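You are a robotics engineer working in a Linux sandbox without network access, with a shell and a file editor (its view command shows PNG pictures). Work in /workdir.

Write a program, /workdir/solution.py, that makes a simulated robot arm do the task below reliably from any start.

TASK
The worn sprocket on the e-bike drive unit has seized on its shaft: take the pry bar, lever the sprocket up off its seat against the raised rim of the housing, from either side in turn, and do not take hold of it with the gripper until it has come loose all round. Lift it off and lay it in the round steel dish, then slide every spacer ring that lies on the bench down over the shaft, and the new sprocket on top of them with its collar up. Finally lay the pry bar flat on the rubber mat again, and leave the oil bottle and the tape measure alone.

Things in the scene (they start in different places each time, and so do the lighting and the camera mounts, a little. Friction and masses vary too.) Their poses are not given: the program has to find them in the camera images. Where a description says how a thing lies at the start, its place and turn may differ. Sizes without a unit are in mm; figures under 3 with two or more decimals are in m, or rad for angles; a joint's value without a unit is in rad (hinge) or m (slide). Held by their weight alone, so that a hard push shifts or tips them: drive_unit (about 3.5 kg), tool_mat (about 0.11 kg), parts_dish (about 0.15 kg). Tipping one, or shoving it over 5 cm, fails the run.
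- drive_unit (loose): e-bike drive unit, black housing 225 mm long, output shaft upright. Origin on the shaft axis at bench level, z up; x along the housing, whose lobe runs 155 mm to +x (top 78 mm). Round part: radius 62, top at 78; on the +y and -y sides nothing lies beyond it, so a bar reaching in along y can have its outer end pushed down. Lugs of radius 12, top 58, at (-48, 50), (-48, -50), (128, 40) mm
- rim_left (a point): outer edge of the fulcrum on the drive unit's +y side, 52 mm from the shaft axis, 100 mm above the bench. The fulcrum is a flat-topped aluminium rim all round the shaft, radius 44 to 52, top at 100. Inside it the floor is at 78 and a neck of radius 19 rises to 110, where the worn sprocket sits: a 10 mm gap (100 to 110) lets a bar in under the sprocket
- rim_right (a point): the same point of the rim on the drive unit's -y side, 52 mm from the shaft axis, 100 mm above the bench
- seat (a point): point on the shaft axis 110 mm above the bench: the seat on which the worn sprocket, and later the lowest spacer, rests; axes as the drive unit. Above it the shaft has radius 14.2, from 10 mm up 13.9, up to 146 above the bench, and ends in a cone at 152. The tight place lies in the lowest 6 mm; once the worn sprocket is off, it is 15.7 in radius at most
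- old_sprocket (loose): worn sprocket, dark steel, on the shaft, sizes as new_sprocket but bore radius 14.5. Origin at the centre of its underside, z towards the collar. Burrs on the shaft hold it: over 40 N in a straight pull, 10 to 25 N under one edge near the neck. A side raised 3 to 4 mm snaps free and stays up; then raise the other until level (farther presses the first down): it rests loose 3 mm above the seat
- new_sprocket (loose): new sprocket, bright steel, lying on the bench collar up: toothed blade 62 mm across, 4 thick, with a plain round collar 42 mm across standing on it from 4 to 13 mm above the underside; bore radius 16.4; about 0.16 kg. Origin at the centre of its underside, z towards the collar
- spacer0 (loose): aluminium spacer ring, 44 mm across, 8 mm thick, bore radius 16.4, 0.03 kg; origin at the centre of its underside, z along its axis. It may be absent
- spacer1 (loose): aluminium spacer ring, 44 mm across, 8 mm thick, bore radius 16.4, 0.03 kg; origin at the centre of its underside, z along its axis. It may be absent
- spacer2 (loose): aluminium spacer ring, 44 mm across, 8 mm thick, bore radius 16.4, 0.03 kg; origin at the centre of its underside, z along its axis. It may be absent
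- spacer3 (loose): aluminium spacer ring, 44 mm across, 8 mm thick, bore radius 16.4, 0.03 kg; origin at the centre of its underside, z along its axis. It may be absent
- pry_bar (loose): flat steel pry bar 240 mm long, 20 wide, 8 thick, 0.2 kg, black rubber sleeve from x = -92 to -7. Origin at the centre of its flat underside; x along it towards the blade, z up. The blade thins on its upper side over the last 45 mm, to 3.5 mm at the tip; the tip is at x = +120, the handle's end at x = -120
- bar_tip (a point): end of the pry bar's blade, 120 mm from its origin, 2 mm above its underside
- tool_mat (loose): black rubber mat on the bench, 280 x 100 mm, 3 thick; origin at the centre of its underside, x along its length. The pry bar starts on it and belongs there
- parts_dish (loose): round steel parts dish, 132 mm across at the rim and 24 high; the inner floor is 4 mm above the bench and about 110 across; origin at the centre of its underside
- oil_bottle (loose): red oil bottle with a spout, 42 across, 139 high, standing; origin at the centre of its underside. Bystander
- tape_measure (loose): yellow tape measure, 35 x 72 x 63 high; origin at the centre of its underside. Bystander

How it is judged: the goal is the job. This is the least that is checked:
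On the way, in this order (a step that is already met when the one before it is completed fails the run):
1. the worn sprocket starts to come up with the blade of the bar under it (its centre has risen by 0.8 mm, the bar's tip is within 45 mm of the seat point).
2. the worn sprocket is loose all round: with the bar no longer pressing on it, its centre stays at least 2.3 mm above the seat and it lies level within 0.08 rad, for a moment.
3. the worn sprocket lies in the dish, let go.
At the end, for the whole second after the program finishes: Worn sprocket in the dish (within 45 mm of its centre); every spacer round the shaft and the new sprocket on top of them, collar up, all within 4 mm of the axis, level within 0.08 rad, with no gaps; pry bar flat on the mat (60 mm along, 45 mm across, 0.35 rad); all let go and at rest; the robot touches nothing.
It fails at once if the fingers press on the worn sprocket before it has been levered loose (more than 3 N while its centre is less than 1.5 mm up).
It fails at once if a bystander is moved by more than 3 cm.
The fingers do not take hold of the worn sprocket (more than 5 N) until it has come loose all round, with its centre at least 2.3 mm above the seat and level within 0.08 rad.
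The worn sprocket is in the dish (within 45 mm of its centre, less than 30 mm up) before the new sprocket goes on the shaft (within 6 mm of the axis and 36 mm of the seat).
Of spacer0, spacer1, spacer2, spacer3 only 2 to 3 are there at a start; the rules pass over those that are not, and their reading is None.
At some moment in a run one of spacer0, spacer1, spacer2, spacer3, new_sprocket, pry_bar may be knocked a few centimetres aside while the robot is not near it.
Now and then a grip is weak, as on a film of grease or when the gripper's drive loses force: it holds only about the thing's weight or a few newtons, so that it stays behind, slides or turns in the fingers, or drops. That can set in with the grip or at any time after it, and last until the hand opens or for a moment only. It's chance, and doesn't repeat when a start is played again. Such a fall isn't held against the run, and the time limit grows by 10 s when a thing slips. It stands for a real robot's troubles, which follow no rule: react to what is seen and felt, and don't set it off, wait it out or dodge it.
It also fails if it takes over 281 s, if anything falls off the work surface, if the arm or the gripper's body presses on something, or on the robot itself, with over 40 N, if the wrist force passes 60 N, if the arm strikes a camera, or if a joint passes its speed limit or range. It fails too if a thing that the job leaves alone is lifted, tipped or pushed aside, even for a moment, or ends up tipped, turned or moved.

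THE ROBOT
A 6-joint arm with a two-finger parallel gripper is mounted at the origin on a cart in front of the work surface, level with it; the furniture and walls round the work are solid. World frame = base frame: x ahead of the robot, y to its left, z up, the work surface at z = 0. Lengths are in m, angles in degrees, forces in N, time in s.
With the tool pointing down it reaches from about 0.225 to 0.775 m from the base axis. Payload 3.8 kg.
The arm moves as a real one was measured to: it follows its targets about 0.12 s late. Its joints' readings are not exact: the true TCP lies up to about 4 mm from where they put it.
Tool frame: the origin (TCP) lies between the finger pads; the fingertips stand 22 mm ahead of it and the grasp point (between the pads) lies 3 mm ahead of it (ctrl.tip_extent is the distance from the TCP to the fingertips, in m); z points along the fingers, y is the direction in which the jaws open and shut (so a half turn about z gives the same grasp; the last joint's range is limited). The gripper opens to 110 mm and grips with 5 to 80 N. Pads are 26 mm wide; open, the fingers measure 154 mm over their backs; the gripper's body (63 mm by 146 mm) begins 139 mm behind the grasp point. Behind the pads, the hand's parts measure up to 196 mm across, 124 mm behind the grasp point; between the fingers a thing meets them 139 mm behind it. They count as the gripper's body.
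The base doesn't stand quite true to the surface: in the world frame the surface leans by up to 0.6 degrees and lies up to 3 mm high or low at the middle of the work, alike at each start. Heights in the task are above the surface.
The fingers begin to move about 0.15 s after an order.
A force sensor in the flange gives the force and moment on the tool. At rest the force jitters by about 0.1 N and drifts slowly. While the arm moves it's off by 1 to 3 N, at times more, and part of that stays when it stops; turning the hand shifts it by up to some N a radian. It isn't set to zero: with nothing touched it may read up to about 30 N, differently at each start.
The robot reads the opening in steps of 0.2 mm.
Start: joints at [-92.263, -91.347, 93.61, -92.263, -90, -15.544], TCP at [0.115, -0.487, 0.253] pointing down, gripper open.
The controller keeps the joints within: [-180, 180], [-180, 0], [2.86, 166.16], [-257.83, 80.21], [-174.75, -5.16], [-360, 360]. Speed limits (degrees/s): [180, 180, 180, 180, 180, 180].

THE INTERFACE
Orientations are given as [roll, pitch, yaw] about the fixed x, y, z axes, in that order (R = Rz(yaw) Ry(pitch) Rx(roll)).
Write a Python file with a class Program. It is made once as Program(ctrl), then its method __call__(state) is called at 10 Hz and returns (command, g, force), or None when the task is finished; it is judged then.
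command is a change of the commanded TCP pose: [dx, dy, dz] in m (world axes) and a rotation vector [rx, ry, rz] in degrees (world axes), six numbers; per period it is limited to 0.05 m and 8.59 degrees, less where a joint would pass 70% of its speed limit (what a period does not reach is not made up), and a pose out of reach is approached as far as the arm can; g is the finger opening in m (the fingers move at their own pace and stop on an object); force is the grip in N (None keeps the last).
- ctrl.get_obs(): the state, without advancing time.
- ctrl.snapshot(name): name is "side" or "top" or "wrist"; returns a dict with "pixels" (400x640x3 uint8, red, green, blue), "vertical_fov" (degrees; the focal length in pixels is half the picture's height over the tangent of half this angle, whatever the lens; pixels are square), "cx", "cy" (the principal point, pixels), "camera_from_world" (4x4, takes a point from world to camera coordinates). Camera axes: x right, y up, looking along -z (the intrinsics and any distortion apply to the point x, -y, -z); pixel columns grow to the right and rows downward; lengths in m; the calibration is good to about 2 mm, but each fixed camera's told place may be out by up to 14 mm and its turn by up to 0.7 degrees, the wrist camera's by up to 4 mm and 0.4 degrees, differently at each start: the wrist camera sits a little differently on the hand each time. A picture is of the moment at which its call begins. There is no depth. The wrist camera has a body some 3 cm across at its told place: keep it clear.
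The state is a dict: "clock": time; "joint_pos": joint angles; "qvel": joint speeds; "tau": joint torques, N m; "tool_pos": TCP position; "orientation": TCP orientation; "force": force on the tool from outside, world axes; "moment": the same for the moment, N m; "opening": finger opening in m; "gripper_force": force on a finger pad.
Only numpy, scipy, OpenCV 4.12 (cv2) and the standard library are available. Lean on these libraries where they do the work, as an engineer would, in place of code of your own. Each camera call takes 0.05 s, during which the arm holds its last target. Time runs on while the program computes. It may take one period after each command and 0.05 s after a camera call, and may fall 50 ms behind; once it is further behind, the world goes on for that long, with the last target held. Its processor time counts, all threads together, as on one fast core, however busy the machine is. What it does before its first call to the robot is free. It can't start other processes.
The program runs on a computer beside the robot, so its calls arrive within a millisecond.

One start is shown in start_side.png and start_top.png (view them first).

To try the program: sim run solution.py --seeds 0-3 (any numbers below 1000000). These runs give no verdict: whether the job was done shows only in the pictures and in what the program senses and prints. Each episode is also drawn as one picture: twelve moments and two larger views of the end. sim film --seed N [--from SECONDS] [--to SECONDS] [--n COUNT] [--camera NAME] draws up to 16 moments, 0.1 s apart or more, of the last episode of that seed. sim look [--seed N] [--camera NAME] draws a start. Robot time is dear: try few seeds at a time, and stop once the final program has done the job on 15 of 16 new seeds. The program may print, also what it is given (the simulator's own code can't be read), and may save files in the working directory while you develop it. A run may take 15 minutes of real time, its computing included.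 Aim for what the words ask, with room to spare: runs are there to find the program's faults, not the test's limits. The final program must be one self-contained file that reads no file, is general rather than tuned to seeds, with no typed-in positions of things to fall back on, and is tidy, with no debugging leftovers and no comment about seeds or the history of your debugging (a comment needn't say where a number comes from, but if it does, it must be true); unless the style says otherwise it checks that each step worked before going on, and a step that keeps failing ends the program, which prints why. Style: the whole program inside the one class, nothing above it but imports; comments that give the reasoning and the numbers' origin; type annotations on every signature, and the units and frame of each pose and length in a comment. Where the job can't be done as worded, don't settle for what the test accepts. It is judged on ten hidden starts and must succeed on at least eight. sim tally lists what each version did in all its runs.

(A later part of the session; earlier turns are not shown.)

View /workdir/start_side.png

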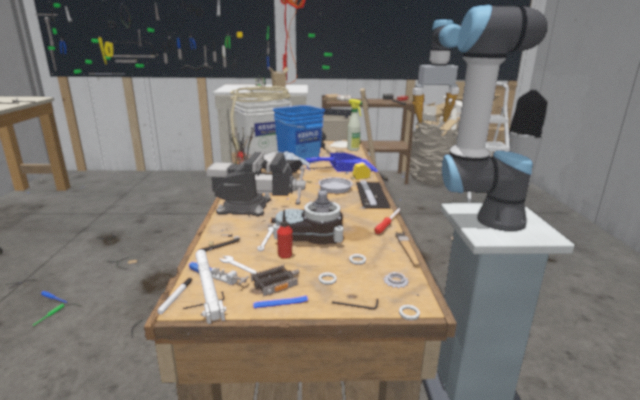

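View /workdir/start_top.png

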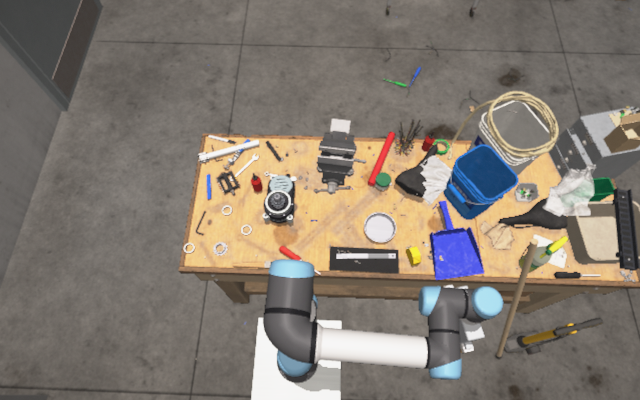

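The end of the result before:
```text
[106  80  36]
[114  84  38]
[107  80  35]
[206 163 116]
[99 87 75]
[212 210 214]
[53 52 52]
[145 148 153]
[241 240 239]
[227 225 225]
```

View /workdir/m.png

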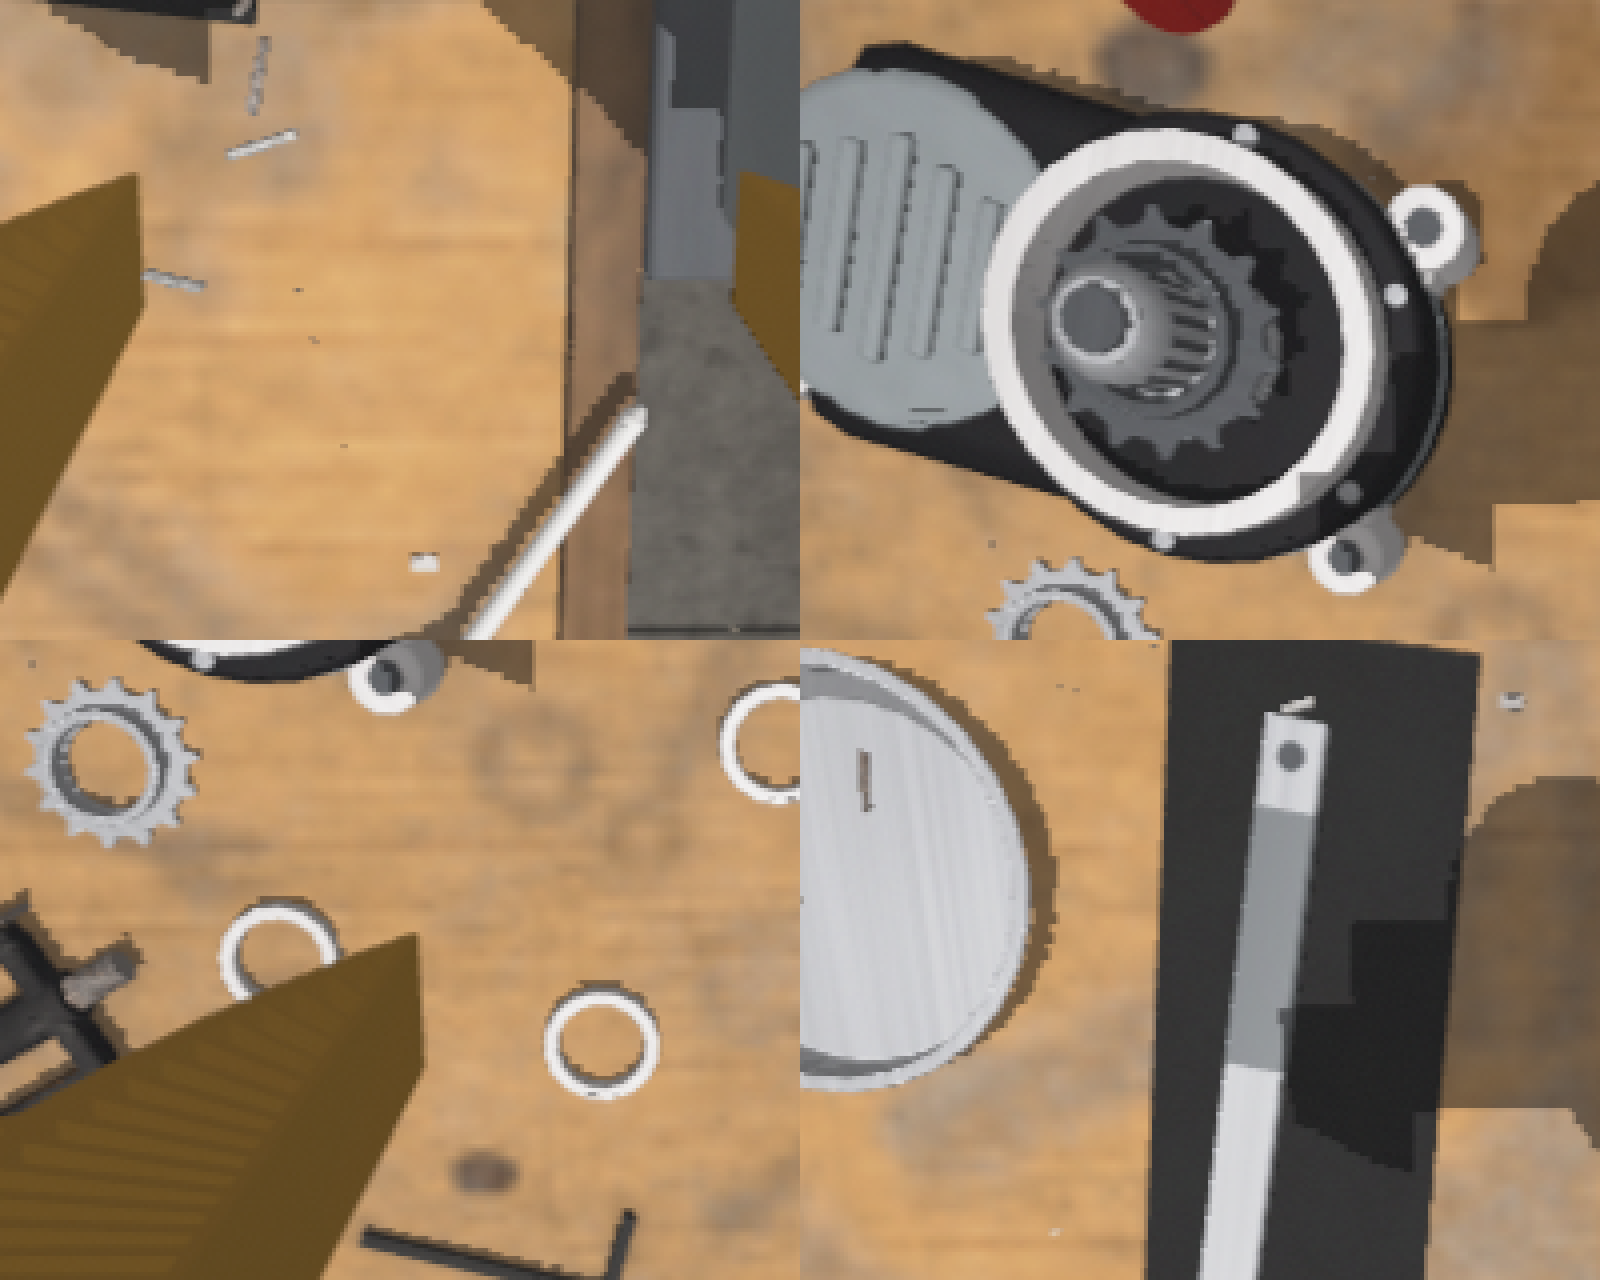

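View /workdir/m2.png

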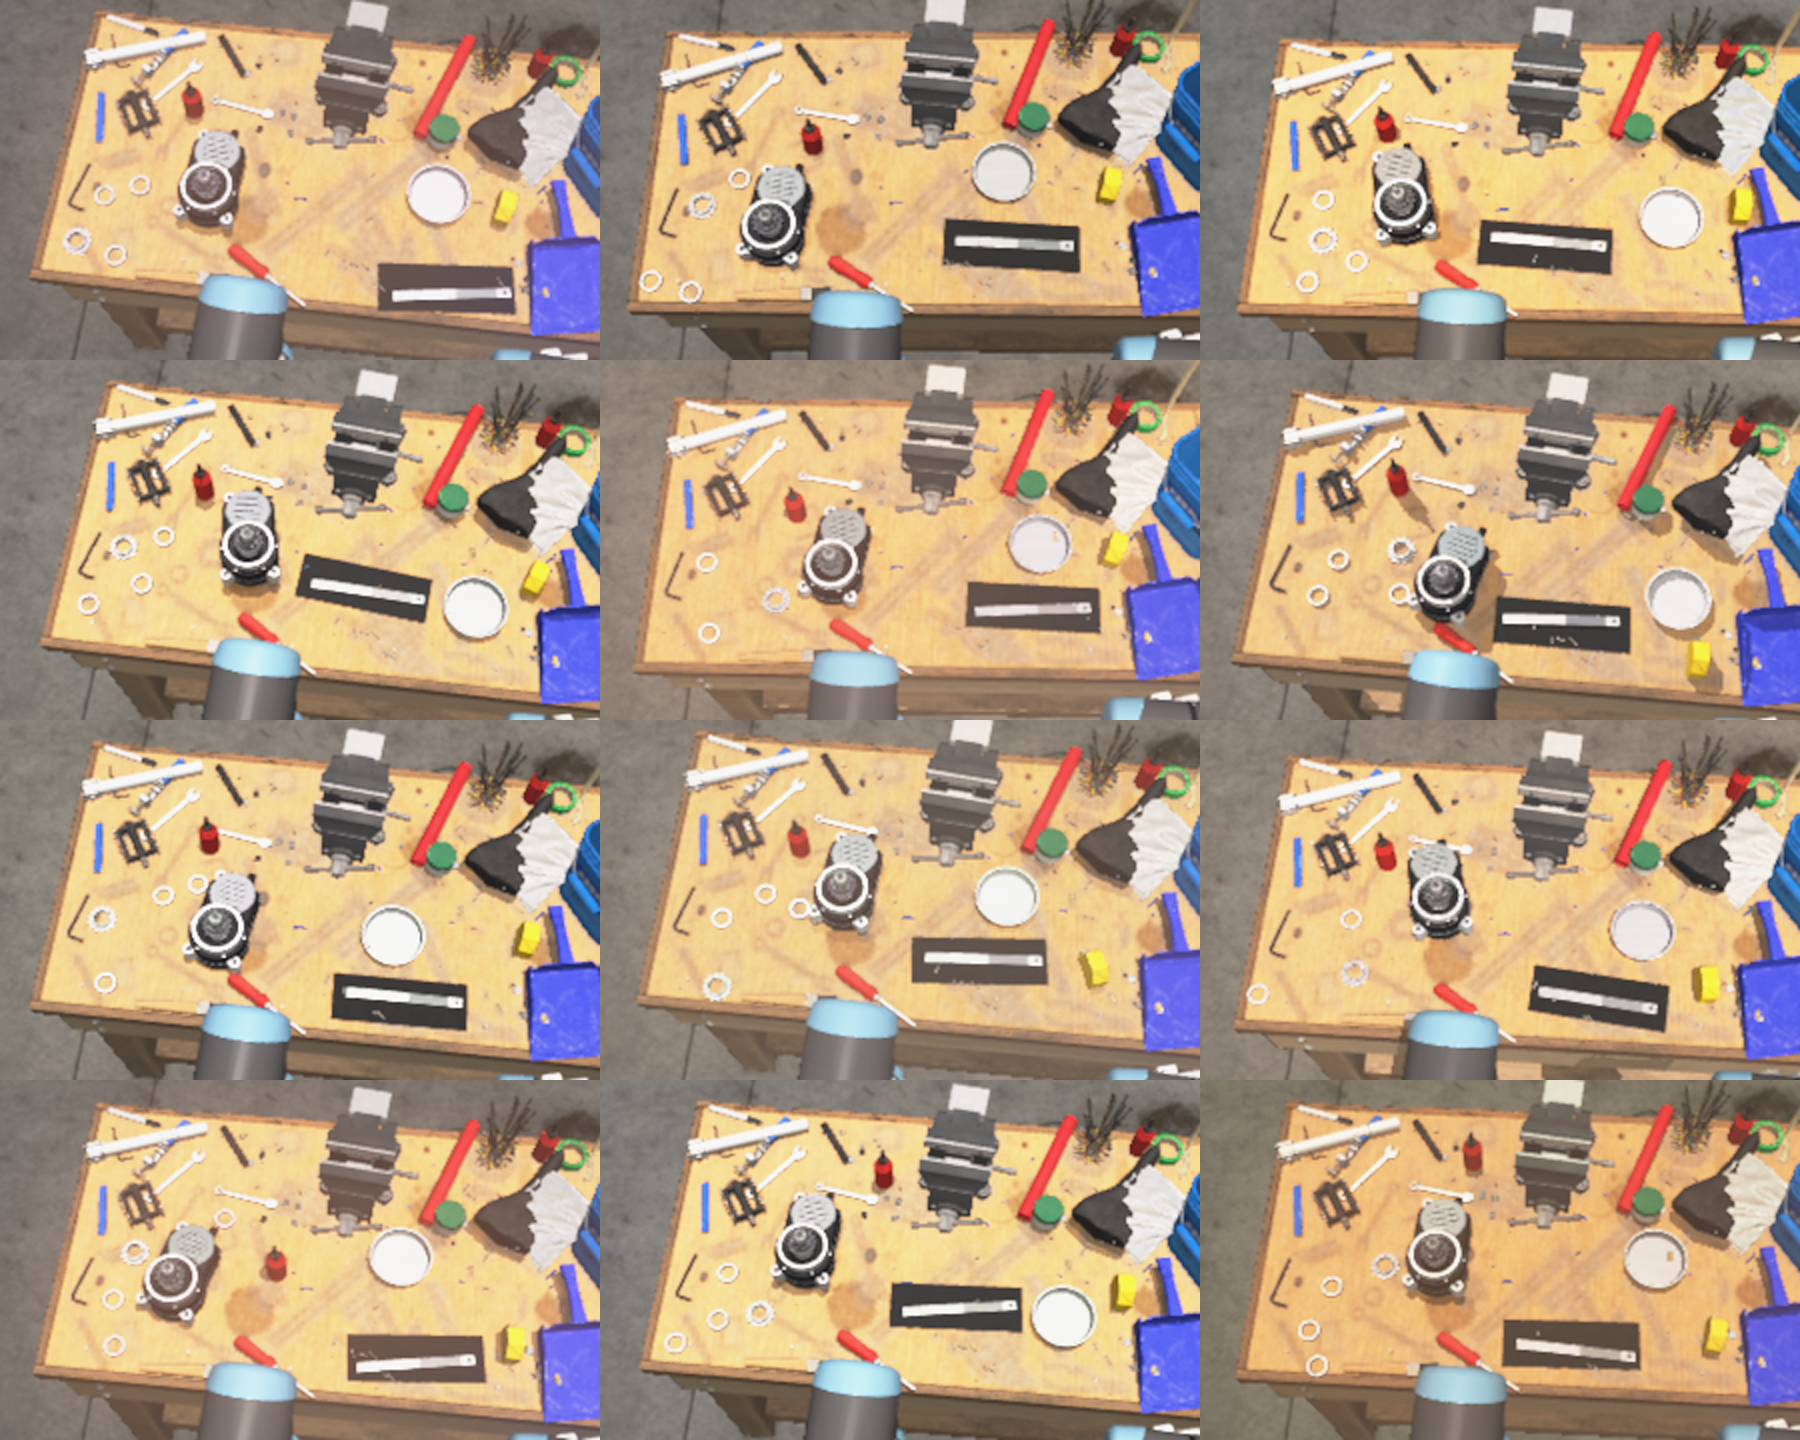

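```bash
cd /workdir; python3 -c "import matplotlib; print(matplotlib.__version__)"; python3 -c "
import numpy as np,pickle
np.set_printoptions(precision=3,suppress=True,linewidth=200)
l,s=pickle.load(open('d/ex1_5397.pkl','rb'))
for st in l[25:95]: print(round(st['clock'],2),st['tool_pos']*1000,st['force'].round(2),st['moment'])
"
```

```text
2.65 [ 360.026 -250.021  250.025] [  6.53   9.74 -17.44] [ 0.288 -0.372 -0.112]
2.75 [ 360.027 -249.999  250.012] [  6.06   9.68 -17.28] [ 0.278 -0.375 -0.104]
2.9 [ 360.174 -249.562  249.347] [  6.93   9.05 -16.6 ] [ 0.21  -0.379 -0.106]
3.0 [ 360.914 -246.369  245.085] [  6.43   7.81 -15.88] [ 0.162 -0.39  -0.108]
3.1 [ 362.64  -238.447  234.673] [  7.33   9.7  -15.58] [ 0.155 -0.376 -0.113]
3.2 [ 365.241 -226.005  218.445] [  6.21   8.53 -16.36] [ 0.186 -0.374 -0.106]
3.3 [ 368.445 -210.477  198.158] [  6.83   8.87 -17.31] [ 0.244 -0.386 -0.112]
3.4 [ 371.813 -193.698  176.37 ] [  5.98   9.18 -16.37] [ 0.3   -0.381 -0.112]
3.5 [ 374.897 -177.6    155.558] [  7.54  10.54 -18.12] [ 0.358 -0.408 -0.102]
3.6 [ 377.331 -164.192  138.267] [  6.12   9.99 -19.  ] [ 0.372 -0.396 -0.102]
3.7 [ 378.919 -155.137  126.742] [  6.85  10.2  -17.84] [ 0.436 -0.412 -0.11 ]
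3.8 [ 379.644 -151.058  121.493] [  6.97   9.74 -17.32] [ 0.365 -0.399 -0.11 ]
3.9 [ 379.93  -150.162  120.287] [  6.82   9.22 -17.22] [ 0.287 -0.402 -0.102]
4.0 [ 380.006 -150.018  120.073] [  6.28   9.77 -16.95] [ 0.284 -0.373 -0.11 ]
4.1 [ 380.013 -150.008  120.028] [  6.47   9.51 -16.77] [ 0.299 -0.388 -0.105]
4.2 [ 380.03  -150.021  120.021] [  6.5    9.77 -16.67] [ 0.298 -0.386 -0.106]
4.3 [ 380.007 -150.004  120.014] [  6.56   9.71 -16.67] [ 0.295 -0.388 -0.098]
4.45 [ 380.171 -149.597  120.808] [  6.8    9.65 -17.85] [ 0.261 -0.357 -0.102]
4.55 [ 381.772 -147.481  126.117] [  6.87  10.01 -18.94] [ 0.222 -0.323 -0.11 ]
4.65 [ 385.86  -142.61   139.013] [  6.96   9.18 -18.89] [ 0.204 -0.348 -0.113]
4.75 [ 392.133 -135.268  158.697] [  6.2    8.18 -17.39] [ 0.235 -0.366 -0.098]
4.85 [ 399.612 -126.311  182.378] [  6.94   8.5  -18.06] [ 0.264 -0.392 -0.112]
4.95 [ 407.087 -117.154  206.475] [  7.48   9.79 -16.93] [ 0.295 -0.432 -0.103]
5.05 [ 413.442 -109.126  227.292] [  6.97   9.57 -16.67] [ 0.339 -0.453 -0.109]
5.15 [ 417.739 -103.525  241.675] [  5.59   9.63 -16.62] [ 0.357 -0.453 -0.112]
5.25 [ 419.624 -100.915  248.191] [  6.88   8.95 -16.43] [ 0.341 -0.436 -0.091]
5.35 [ 419.968 -100.193  249.678] [  7.    10.19 -16.96] [ 0.298 -0.412 -0.11 ]
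5.45 [ 420.048 -100.023  249.975] [  6.8    9.76 -17.27] [ 0.291 -0.405 -0.099]
5.55 [ 419.988 -100.008  250.002] [  6.92   9.57 -17.16] [ 0.286 -0.411 -0.112]
5.65 [420.017 -99.997 250.012] [  6.68   9.79 -17.33] [ 0.281 -0.394 -0.114]
5.75 [ 420.016 -100.018  250.023] [  6.87   9.65 -17.66] [ 0.298 -0.406 -0.116]
5.9 [420.15  -99.257 250.04 ] [  6.73   8.48 -17.02] [ 0.188 -0.379 -0.106]
6.0 [420.988 -94.466 250.002] [  7.47   9.16 -16.8 ] [ 0.127 -0.372 -0.113]
6.1 [423.074 -82.634 249.99 ] [  6.86   9.26 -16.69] [ 0.114 -0.368 -0.1  ]
6.2 [426.334 -63.909 249.98 ] [  6.74   8.55 -16.65] [ 0.138 -0.392 -0.11 ]
6.3 [430.476 -39.969 250.034] [  5.51   8.04 -16.92] [ 0.207 -0.374 -0.101]
6.4 [435.04  -13.149 250.039] [  6.37   9.37 -17.69] [ 0.269 -0.392 -0.104]
6.5 [439.551  14.025 250.056] [  5.4    9.33 -17.59] [ 0.312 -0.392 -0.112]
6.6 [443.563  38.852 250.072] [  6.49   9.27 -17.23] [ 0.376 -0.421 -0.104]
6.7 [446.752  58.936 250.061] [  8.38  10.46 -16.51] [ 0.454 -0.436 -0.117]
6.8 [448.797  72.231 250.018] [  6.4   10.59 -17.26] [ 0.488 -0.409 -0.109]
6.9 [449.727  78.233 250.053] [  6.54  10.19 -15.84] [ 0.421 -0.417 -0.111]
7.0 [449.947  79.706 250.022] [  6.52  10.03 -17.  ] [ 0.317 -0.385 -0.108]
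7.1 [449.995  79.951 249.998] [  6.51   9.79 -17.05] [ 0.297 -0.389 -0.104]
7.2 [450.004  79.965 250.012] [  6.56   9.75 -17.18] [ 0.28  -0.391 -0.109]
7.3 [450.009  79.983 250.022] [  6.6    9.66 -17.08] [ 0.293 -0.385 -0.103]
7.4 [450.008  79.983 250.017] [  6.59   9.49 -17.01] [ 0.292 -0.385 -0.118]
7.55 [450.017  80.718 249.997] [  6.88   9.47 -16.98] [ 0.218 -0.392 -0.118]
7.65 [450.061  85.265 250.005] [  6.6    8.18 -17.12] [ 0.106 -0.401 -0.104]
7.75 [450.163  96.419 249.981] [  6.33   8.6  -16.83] [ 0.116 -0.417 -0.102]
7.85 [450.301 114.075 250.071] [  7.62   8.85 -16.73] [ 0.147 -0.407 -0.105]
7.95 [450.384 136.68  250.064] [  6.19   9.48 -16.34] [ 0.205 -0.388 -0.106]
8.05 [450.482 162.054 250.133] [  6.62  10.08 -17.9 ] [ 0.265 -0.408 -0.111]
8.15 [450.431 187.71  250.113] [  5.86   8.97 -17.17] [ 0.323 -0.395 -0.1  ]
8.25 [450.36  211.144 250.12 ] [  6.96   9.32 -16.93] [ 0.374 -0.385 -0.106]
8.35 [450.184 230.126 250.097] [  6.14   9.29 -16.67] [ 0.423 -0.397 -0.096]
8.45 [450.078 242.678 250.009] [  6.35  10.75 -16.57] [ 0.492 -0.404 -0.116]
8.55 [449.967 248.354 249.982] [  6.75  10.41 -17.25] [ 0.423 -0.405 -0.108]
8.65 [449.97  249.712 249.988] [  6.77   9.16 -17.41] [ 0.317 -0.393 -0.11 ]
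8.75 [449.995 249.93  249.97 ] [  6.68   9.49 -17.31] [ 0.289 -0.399 -0.109]
8.85 [450.013 249.989 250.011] [  6.83   9.51 -17.24] [ 0.287 -0.397 -0.104]
8.95 [450.029 249.978 250.058] [  6.54   9.62 -17.04] [ 0.276 -0.402 -0.111]
9.05 [450.008 249.98  250.032] [  6.73   9.32 -17.27] [ 0.281 -0.401 -0.105]
9.2 [450.014 249.978 250.032] [  6.76   9.33 -17.17] [ 0.272 -0.397 -0.103]
9.3 [450.011 249.997 249.988] [  6.78   9.31 -16.96] [ 0.286 -0.386 -0.105]
9.4 [450.016 249.986 250.043] [  6.56   9.45 -17.03] [ 0.271 -0.393 -0.107]
9.5 [450.006 249.95  249.992] [  6.45   9.6  -17.46] [ 0.298 -0.401 -0.111]
9.6 [450.01  249.995 250.031] [  6.62   9.16 -16.32] [ 0.301 -0.371 -0.103]
9.7 [450.019 249.967 250.029] [  6.11   9.49 -17.2 ] [ 0.298 -0.377 -0.099]
9.8 [450.013 249.981 250.013] [  5.75  10.02 -16.89] [ 0.323 -0.368 -0.106]
Traceback (most recent call last):
  File "<string>", line 1, in <module>
    import matplotlib; print(matplotlib.__version__)
    ^^^^^^^^^^^^^^^^^
ModuleNotFoundError: No module named 'matplotlib'
```

```bash
cd /workdir; cat > o.py <<'E'
import cv2,numpy as np,pickle
l,s=pickle.load(open('d/ex1_5397.pkl','rb'))
def P(d):
    f=200/np.tan(np.radians(d['vertical_fov'])/2)
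    return np.array([[f,0,d['cx']],[0,f,d['cy']],[0,0,1]])@np.diag([1,-1,-1])@d['camera_from_world'][:3]
def ortho(d,z):
    A=np.array([[0,-.001,.9],[-.001,0,.65],[0,0,z],[0,0,1]])
    im=cv2.warpPerspective(d['pixels'][...,::-1],P(d)@A,(1300,700),flags=cv2.INTER_CUBIC|cv2.WARP_INVERSE_MAP)
    for x in np.arange(.2,.91,.1): cv2.line(im,(0,int(900-x*1000)),(1300,int(900-x*1000)),(0,255,0),1); cv2.putText(im,'%.1f'%x,(0,int(900-x*1000)),0,.5,(0,0,0))
    for y in np.arange(-.6,.61,.1): cv2.line(im,(int(650-y*1000),0),(int(650-y*1000),700),(0,255,0),1); cv2.putText(im,'%.1f'%y,(int(650-y*1000),690),0,.5,(0,0,0))
    return im
a=ortho(s[7],0); b=ortho(s[5],0); a[:,600:]=b[:,600:]
cv2.imwrite('m.png',np.vstack([ortho(s[0],0),a]))
E
python3 o.py
```

View /workdir/m.png

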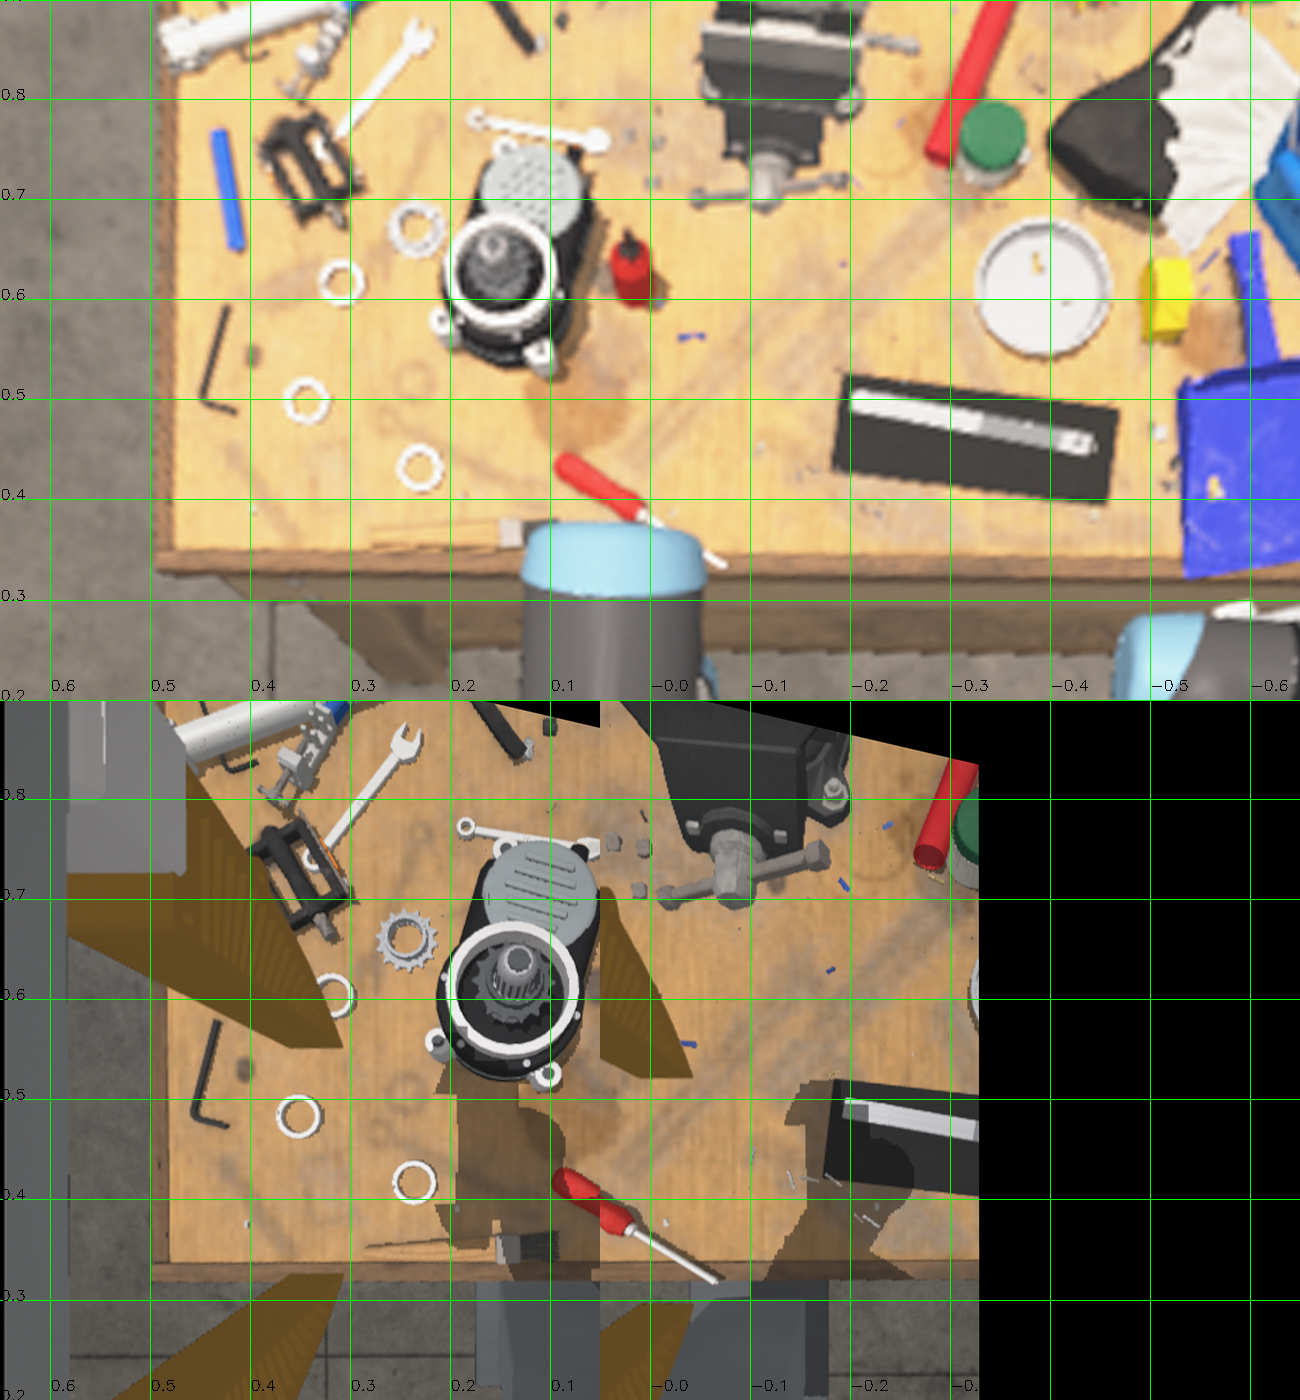

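```bash
cd /workdir; cat > base.py <<'E'
import cv2
import numpy as np
from scipy.optimize import least_squares
from scipy.spatial.transform import Rotation


class Program:
    RIM_TOP=0.1
    def __init__(self, ctrl):
        self.ctrl = ctrl
        self.state = ctrl.get_obs()
        self.pos = np.array(self.state["tool_pos"], float)
        self.rot = Rotation.from_euler("xyz", self.state["orientation"], degrees=True)
        self.yaw = self.state["orientation"][2]
        self.pitch = 0.0
        self.opening, self.grip = 0.11, 20.0
        self.eye_fix = np.zeros(6)
        self.bench = 0.0
        self.steps = self.job()

    def __call__(self, state):
        self.state = state
        return next(self.steps, None)

    @staticmethod
    def hand(yaw, pitch=0.0):
        return Rotation.from_euler("xyz", [180, pitch, yaw], degrees=True)

    @staticmethod
    def heading(yaw):
        return np.array([np.cos(np.radians(yaw)), np.sin(np.radians(yaw)), 0.0])

    def step(self, pos, yaw=None, pitch=None):
        self.yaw = self.yaw if yaw is None else yaw
        self.pitch = self.pitch if pitch is None else pitch
        rot = self.hand(self.yaw, self.pitch)
        command = np.r_[pos - self.pos, (rot * self.rot.inv()).as_rotvec(degrees=True)]
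        self.pos, self.rot = np.array(pos, float), rot
        yield command, self.opening, self.grip

    def wait(self, n):
        for _ in range(n):
            yield from self.step(self.pos)

    def move(self, pos, yaw=None, pitch=0.0, speed=0.25, settle=3):
        start = np.r_[self.pos, self.yaw, self.pitch]
        way = np.r_[pos, self.yaw if yaw is None else yaw, pitch] - start
        length = np.linalg.norm(way[:3])
        seconds = max(length / speed, np.abs(way[3:]).max() / 50, np.sqrt(length / 0.25))
        for share in np.linspace(0, np.pi, int(np.ceil(10 * seconds)) + 2)[1:]:
            now = start + way * (1 - np.cos(share)) / 2
            yield from self.step(now[:3], now[3], now[4])
        yield from self.wait(settle)

    def wrench(self):
        return np.r_[self.state["force"], self.state["moment"]]

    def feel(self, n=3):
        total = np.zeros(6)
        for _ in range(n):
            yield from self.wait(1)
            total += self.wrench()
        return total / n

    def shoot(self, name="wrist"):
        snap = self.ctrl.snapshot(name)
        rgb = snap["pixels"].astype(np.float32)
        focal = rgb.shape[0] / 2 / np.tan(np.radians(snap["vertical_fov"]) / 2)
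        lens = np.array([[focal, 0, snap["cx"]], [0, focal, snap["cy"]], [0, 0, 1]]) @ np.diag([1, -1, -1])
        r, g, b = cv2.split(rgb)
        chroma = np.maximum(np.maximum(r, g), b) - np.minimum(np.minimum(r, g), b)
        return {"rgb": rgb, "lens": lens, "told": np.array(snap["camera_from_world"]), "name": name,
                "metal": np.maximum((r + g + b) / 3 - 1.5 * chroma, 0)}

    def projection(self, view, fix=None):
        error = np.eye(4)
        if view["name"] == "wrist":
            fix = self.eye_fix if fix is None else fix
            error[:3, :3], error[:3, 3] = Rotation.from_rotvec(fix[3:]).as_matrix(), fix[:3]
        return view["lens"] @ (error @ view["told"])[:3]

    def project(self, view, points, fix=None):
        matrix = self.projection(view, fix)
        image = points @ matrix[:, :3].T + matrix[:, 3]
        return image[..., :2] / image[..., 2:]

    def unproject(self, view, pixels, z, fix=None):
        matrix = self.projection(view, fix) @ np.array([[1, 0, 0], [0, 1, 0], [0, 0, z], [0, 0, 1]])
        return cv2.perspectiveTransform(np.reshape(pixels, (-1, 1, 2)).astype(float), np.linalg.inv(matrix))[:, 0]

    def sample(self, view, points, layer="metal"):
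        pixels = self.project(view, points).astype(np.float32)
        return cv2.remap(view[layer], pixels[..., 0], pixels[..., 1], cv2.INTER_LINEAR)

    def plan(self, view, centre, half, cell, layer="metal", yaw=0.0):
        u, v = (np.arange(-round(h / cell), round(h / cell) + 1) * cell for h in half)
        points = centre + u[:, None, None] * self.heading(yaw) + v[None, :, None] * self.heading(yaw + 90)
        return self.sample(view, points, layer), points

    def match_round(self, view, centre, half, cell, inner, outer, reach):
        image, points = self.plan(view, centre, half, cell)
        n = int(reach / cell)
        radius = np.hypot(*np.mgrid[-n:n + 1, -n:n + 1]) * cell
        pattern = np.clip(np.minimum(radius - inner, outer - radius) / cell + 0.5, 0, 1).astype(np.float32)
        score = cv2.matchTemplate(image, pattern, cv2.TM_CCOEFF_NORMED)
        return score, points[n:-n, n:-n]

    def best(self, score, points):
        index = np.unravel_index(np.argmax(score), score.shape)
        return points[index].copy(), float(score[index])

    def ring_line(self, view, centre, inner, outer, slack):
        angles = np.linspace(0, 2 * np.pi, 90, endpoint=False)
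        rays = np.stack([np.cos(angles), np.sin(angles), 0 * angles], 1)
        radii = np.arange(inner - slack, outer + slack, 0.0001)
        profile = self.sample(view, centre + rays[:, None] * radii[None, :, None])
        slope = cv2.Sobel(cv2.GaussianBlur(profile, (31, 1), 5), cv2.CV_32F, 1, 0, ksize=1)
        rise, fall = slope.argmax(1), slope.argmin(1)
        good = np.abs(radii[fall] - radii[rise] - (outer - inner)) < 0.0012
        middle = (radii[rise] + radii[fall]) / 2
        return self.project(view, centre + rays * middle[:, None])[good]

    def fit_rim(self, views, centre, calibrate):
        lines = []
        for view in views:
            seen, _ = self.best(*self.match_round(view, centre, (0.1, 0.1), 0.001, 0.044, 0.052, 0.056))
            lines.append(self.ring_line(view, seen, 0.044, 0.052, 0.003))
        def misfit(x):
            fix = self.eye_fix + x[3:] * calibrate
            off = [np.linalg.norm(self.unproject(v, p, x[2], fix) - x[:2], axis=1) - 0.048 for v, p in zip(views, lines)]
            return np.r_[np.concatenate(off) / 0.0005, x[3:6] / 0.002, x[6:] / 0.004]
        fit = least_squares(misfit, np.r_[seen, np.zeros(6)], loss="soft_l1", x_scale=0.001)
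        print('rim', fit.x*1000, [len(l) for l in lines], np.std(fit.fun[:-6])*.5)
        self.eye_fix = self.eye_fix + fit.x[3:] * calibrate
        return fit.x[:3]

    def look(self, point, yaw, z):
        yield from self.move(np.r_[(point + 0.076 * self.heading(yaw))[:2], z], yaw, settle=4)
        return self.shoot()

    def match_bar(self, view, centre, half, yaws, cell):
        x, y = np.meshgrid(np.arange(-round(0.128 / cell), round(0.128 / cell) + 1) * cell,
                           np.arange(-round(0.018 / cell), round(0.018 / cell) + 1) * cell, indexing="ij")
        pattern = np.clip(np.minimum(0.12 - abs(x), 0.01 - abs(y)) / cell + 0.5, 0, 1)
        pattern = (pattern * np.where((x > -0.092) & (x < -0.007), 0.7, 1)).astype(np.float32)
        n, m = np.array(pattern.shape) // 2
        found = []
        for yaw in yaws:
            image, points = self.plan(view, centre, (half[0] + 0.128, half[1] + 0.018), cell, yaw=yaw)
            point, score = self.best(cv2.matchTemplate(image, pattern, cv2.TM_CCOEFF_NORMED), points[n:-n, m:-m])
            found.append((score, point, yaw))
        return max(found, key=lambda f: f[0])

    def unit_yaw(self, view, axis):
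        yaws = np.arange(-180, 180, 1.0)
        score = []
        for yaw in yaws:
            ex, ey = self.heading(yaw), self.heading(yaw + 90)
            a = np.linspace(0, 2*np.pi, 16, endpoint=False)
            ring = 0.009*np.stack([np.cos(a), np.sin(a), 0*a], 1)
            lugs = np.array([axis - [0,0,0.042] + x * ex + y * ey for x, y in ((-0.048, 0.05), (-0.048, -0.05), (0.128, 0.04))])
            score.append(self.sample(view, lugs[:, None] + ring[None]).mean())
        return yaws[np.argmax(score)]

    def probe(self, way, reach, speed, limit):
        zero = yield from self.feel()
        start = self.pos.copy()
        while np.linalg.norm(self.pos - start) < reach:
            yield from self.step(self.pos + way * speed / 10)
            if -(self.wrench() - zero)[:3] @ way > limit:
                return np.array(self.state["tool_pos"])
        return None
E
cat > harness.py <<'E'

import pickle as _pk, time as _t
class _Ctl:
    def __init__(s,c,o): s.c=c; s.o=o; s.tip_extent=c.tip_extent
    def get_obs(s): return s.c.get_obs()
    def snapshot(s,n):
        d=s.c.snapshot(n); e=dict(d); e['name']=n; e['st']=s.o.state; e['tag']=s.o.where(); e['fix']=s.o.eye_fix.copy(); s.o.snaps.append(e); return d
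_P=Program
class Program(_P):
    def __init__(s,c):
        np.set_printoptions(precision=4,suppress=True,linewidth=200)
        s.log=[]; s.snaps=[]; s.tag=''
        _P.__init__(s,_Ctl(c,s))
    def where(s):
        import sys
        f=sys._getframe(); n=[]
        while f: n.append(f.f_code.co_name); f=f.f_back
        return '/'.join(x for x in n[::-1] if x not in('where','snapshot','__call__','<module>','shoot'))[-70:]
    def dump(s):
        n='d/r_%05d.pkl'%int(abs(s.log[0]['force'][0])*1000); _pk.dump((s.log,s.snaps),open(n,'wb')); return n
    def __call__(s,st):
        g=s.steps; n=[]
        while g is not None and hasattr(g,'gi_code'): n.append(g.gi_code.co_name); g=g.gi_yieldfrom
        s.log.append(dict(st,cmd=np.r_[s.pos,s.yaw,s.pitch],tag='/'.join(n[1:-1])))
        if len(s.log)==1: print('log',s.dump())
        try: r=_P.__call__(s,st)
        except Exception:
            import traceback; print(traceback.format_exc()); r=None
        if r is None or (len(s.log)%150==0) or np.linalg.norm(st['force']-s.log[0]['force'])>40: s.dump()
        return r
E
cat > ex2.py <<'E'
    def job(self):
        top=self.shoot('top')
        axis,sc=self.best(*self.match_round(top,np.array([.55,0,.1]),(.35,.6),.002,.044,.052,.056)); print(axis,sc)
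        sc,bar,by=self.match_bar(top,np.array([.5,-.2,.011]),(.3,.2),np.arange(60,121,3),.003); print(sc,bar,by)
        yield from self.move(np.array([.4,-.25,.3]),100,settle=0)
        views=[]
        for yaw,z in((90,.32),(90,.19),(180,.19),(270,.19),(270,.32)):
            views.append((yield from self.look(axis,yaw,z)))
        axis=self.fit_rim(views,axis,1); self.bench=axis[2]-.1
        for v in views: self.fit_rim([v],axis,0)
        uy=self.unit_yaw(views[2],axis); print('uy',uy)
        v=yield from self.look(bar+.03*self.heading(by),by+180,.2)
        bar[2]=self.bench+.011
        sc,bar,by=self.match_bar(v,bar,(.04,.04),by+np.arange(-6,6.1,1),.002); print(sc,bar,by)
        sc,bar,by=self.match_bar(v,bar,(.004,.004),by+np.arange(-1,1.1,.2),.0005); print(sc,bar,by)
        self.opening=.04
        g=bar-.022*self.heading(by); g[2]=self.bench+.003+.022+.01
        yield from self.move(g,by+180)
        self.shoot()
        p=yield from self.probe(np.array([0,0,-1.]),.02,.006,4); print('mat',p)
        yield from self.wait(4)
        yield from self.move(p+[0,0,.001])
        self.opening,self.grip=0,80
        yield from self.wait(12); print('open',self.state['opening'],self.state['gripper_force'])
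        self.shoot()
        yield from self.move(np.r_[self.pos[:2],.2]); self.shoot()
        for side,yaw in enumerate((uy+270,uy+90)):
            out=self.heading(yaw)
            z=axis[2]+.021
            if side: yield from self.move(np.r_[(axis+.21*self.heading(yaw+90))[:2],.2],yaw+90,settle=0)
            yield from self.move(np.r_[(axis+(.142+.040)*out)[:2],.2],yaw); self.shoot()
            yield from self.move(np.r_[self.pos[:2],z+.008]); self.shoot()
            zero=yield from self.feel(); ax=self.heading(yaw+90)
            for i in range(40):
                yield from self.step(self.pos-[0,0,.0004])
                if abs((self.wrench()-zero)[3:]@ax)>.15: break
            p=np.array(self.state['tool_pos']); print('rim',p,z)
            yield from self.wait(3)
            yield from self.move(p+[0,0,.0025])
            yield from self.move(self.pos-.014*out)
            q=yield from self.probe(-out,.012,.005,2.5); print('neck',q,(q-axis)@out)
            yield from self.wait(3)
            q=q+.002*out; q[2]=p[2]+.0003
            yield from self.move(q); self.shoot(); self.shoot('side')
            pivot=axis+.052*out; pivot[2]=p[2]-.021
            arm=q-pivot
            for a in list(np.arange(0,10,.5))+list(np.arange(10,22.1,.2))+[22]*4+list(np.arange(22,-.1,-.5)):
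                yield from self.step(pivot+Rotation.from_rotvec(ax*np.radians(a)).apply(arm),pitch=a)
                if np.abs(self.wrench()-zero)[:3].max()>25: print('force'); return
            yield from self.wait(3); self.shoot()
            yield from self.move(self.pos+[0,0,.001]+.025*out)
            yield from self.move(np.r_[self.pos[:2],.2]); self.shoot()
            yield from self.move(np.r_[(axis+.13*out)[:2],.2]); self.shoot()
E
cat base.py ex2.py harness.py > dev.py; time sim run dev.py --seeds 1
```

```text
seed 1: ran (39.1 s)
  peaks (forces smoothed over 0.04 s; joint_speed as a share of its limit): {'wrist_N': 44.86, 'joint_speed': 0.45}
  printed:
    log d/r_01423.pkl
    [0.512 0.168 0.1  ] 0.7305124998092651
    0.9464260935783386 [ 0.428 -0.221  0.011] 90
    rim [524.9994 152.0817  98.1164  -0.9756  -0.9405  -0.1987  -1.1638   0.9136   0.1901] [90, 85, 87, 80, 85] 0.20251483302778078
    rim [525.053  152.0307  97.687    0.       0.       0.       0.       0.       0.    ] [89] 0.18499686060138298
    rim [524.9709 152.0965  98.6303   0.       0.       0.       0.       0.       0.    ] [85] 0.13987987530073423
    rim [524.9504 152.0671  98.194    0.       0.       0.       0.       0.       0.    ] [85] 0.13240709449038712
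    rim [524.9596 152.1933  98.2032   0.       0.       0.       0.       0.       0.    ] [63] 0.17899476465573877
    rim [525.138  152.0086  97.1213   0.       0.       0.       0.       0.       0.    ] [83] 0.16373285006925278
    uy 107.0
    0.907035768032074 [ 0.442  -0.241   0.0091] 90.0
    0.899024486541748 [ 0.4415 -0.241   0.0091] 90.2
    mat [ 0.4417 -0.2631  0.0256]
    open 0.01634 79.99964743852615
    rim [0.6991 0.2054 0.1205] 0.11911642545444125
    neck [0.6798 0.1995 0.1232] 0.16188152149054677
    force
seed 1 drawn, picture: /workdir/pics/film_2_1.png
1 run

real	1m57.362s
user	0m0.027s
sys	0m0.004s
```

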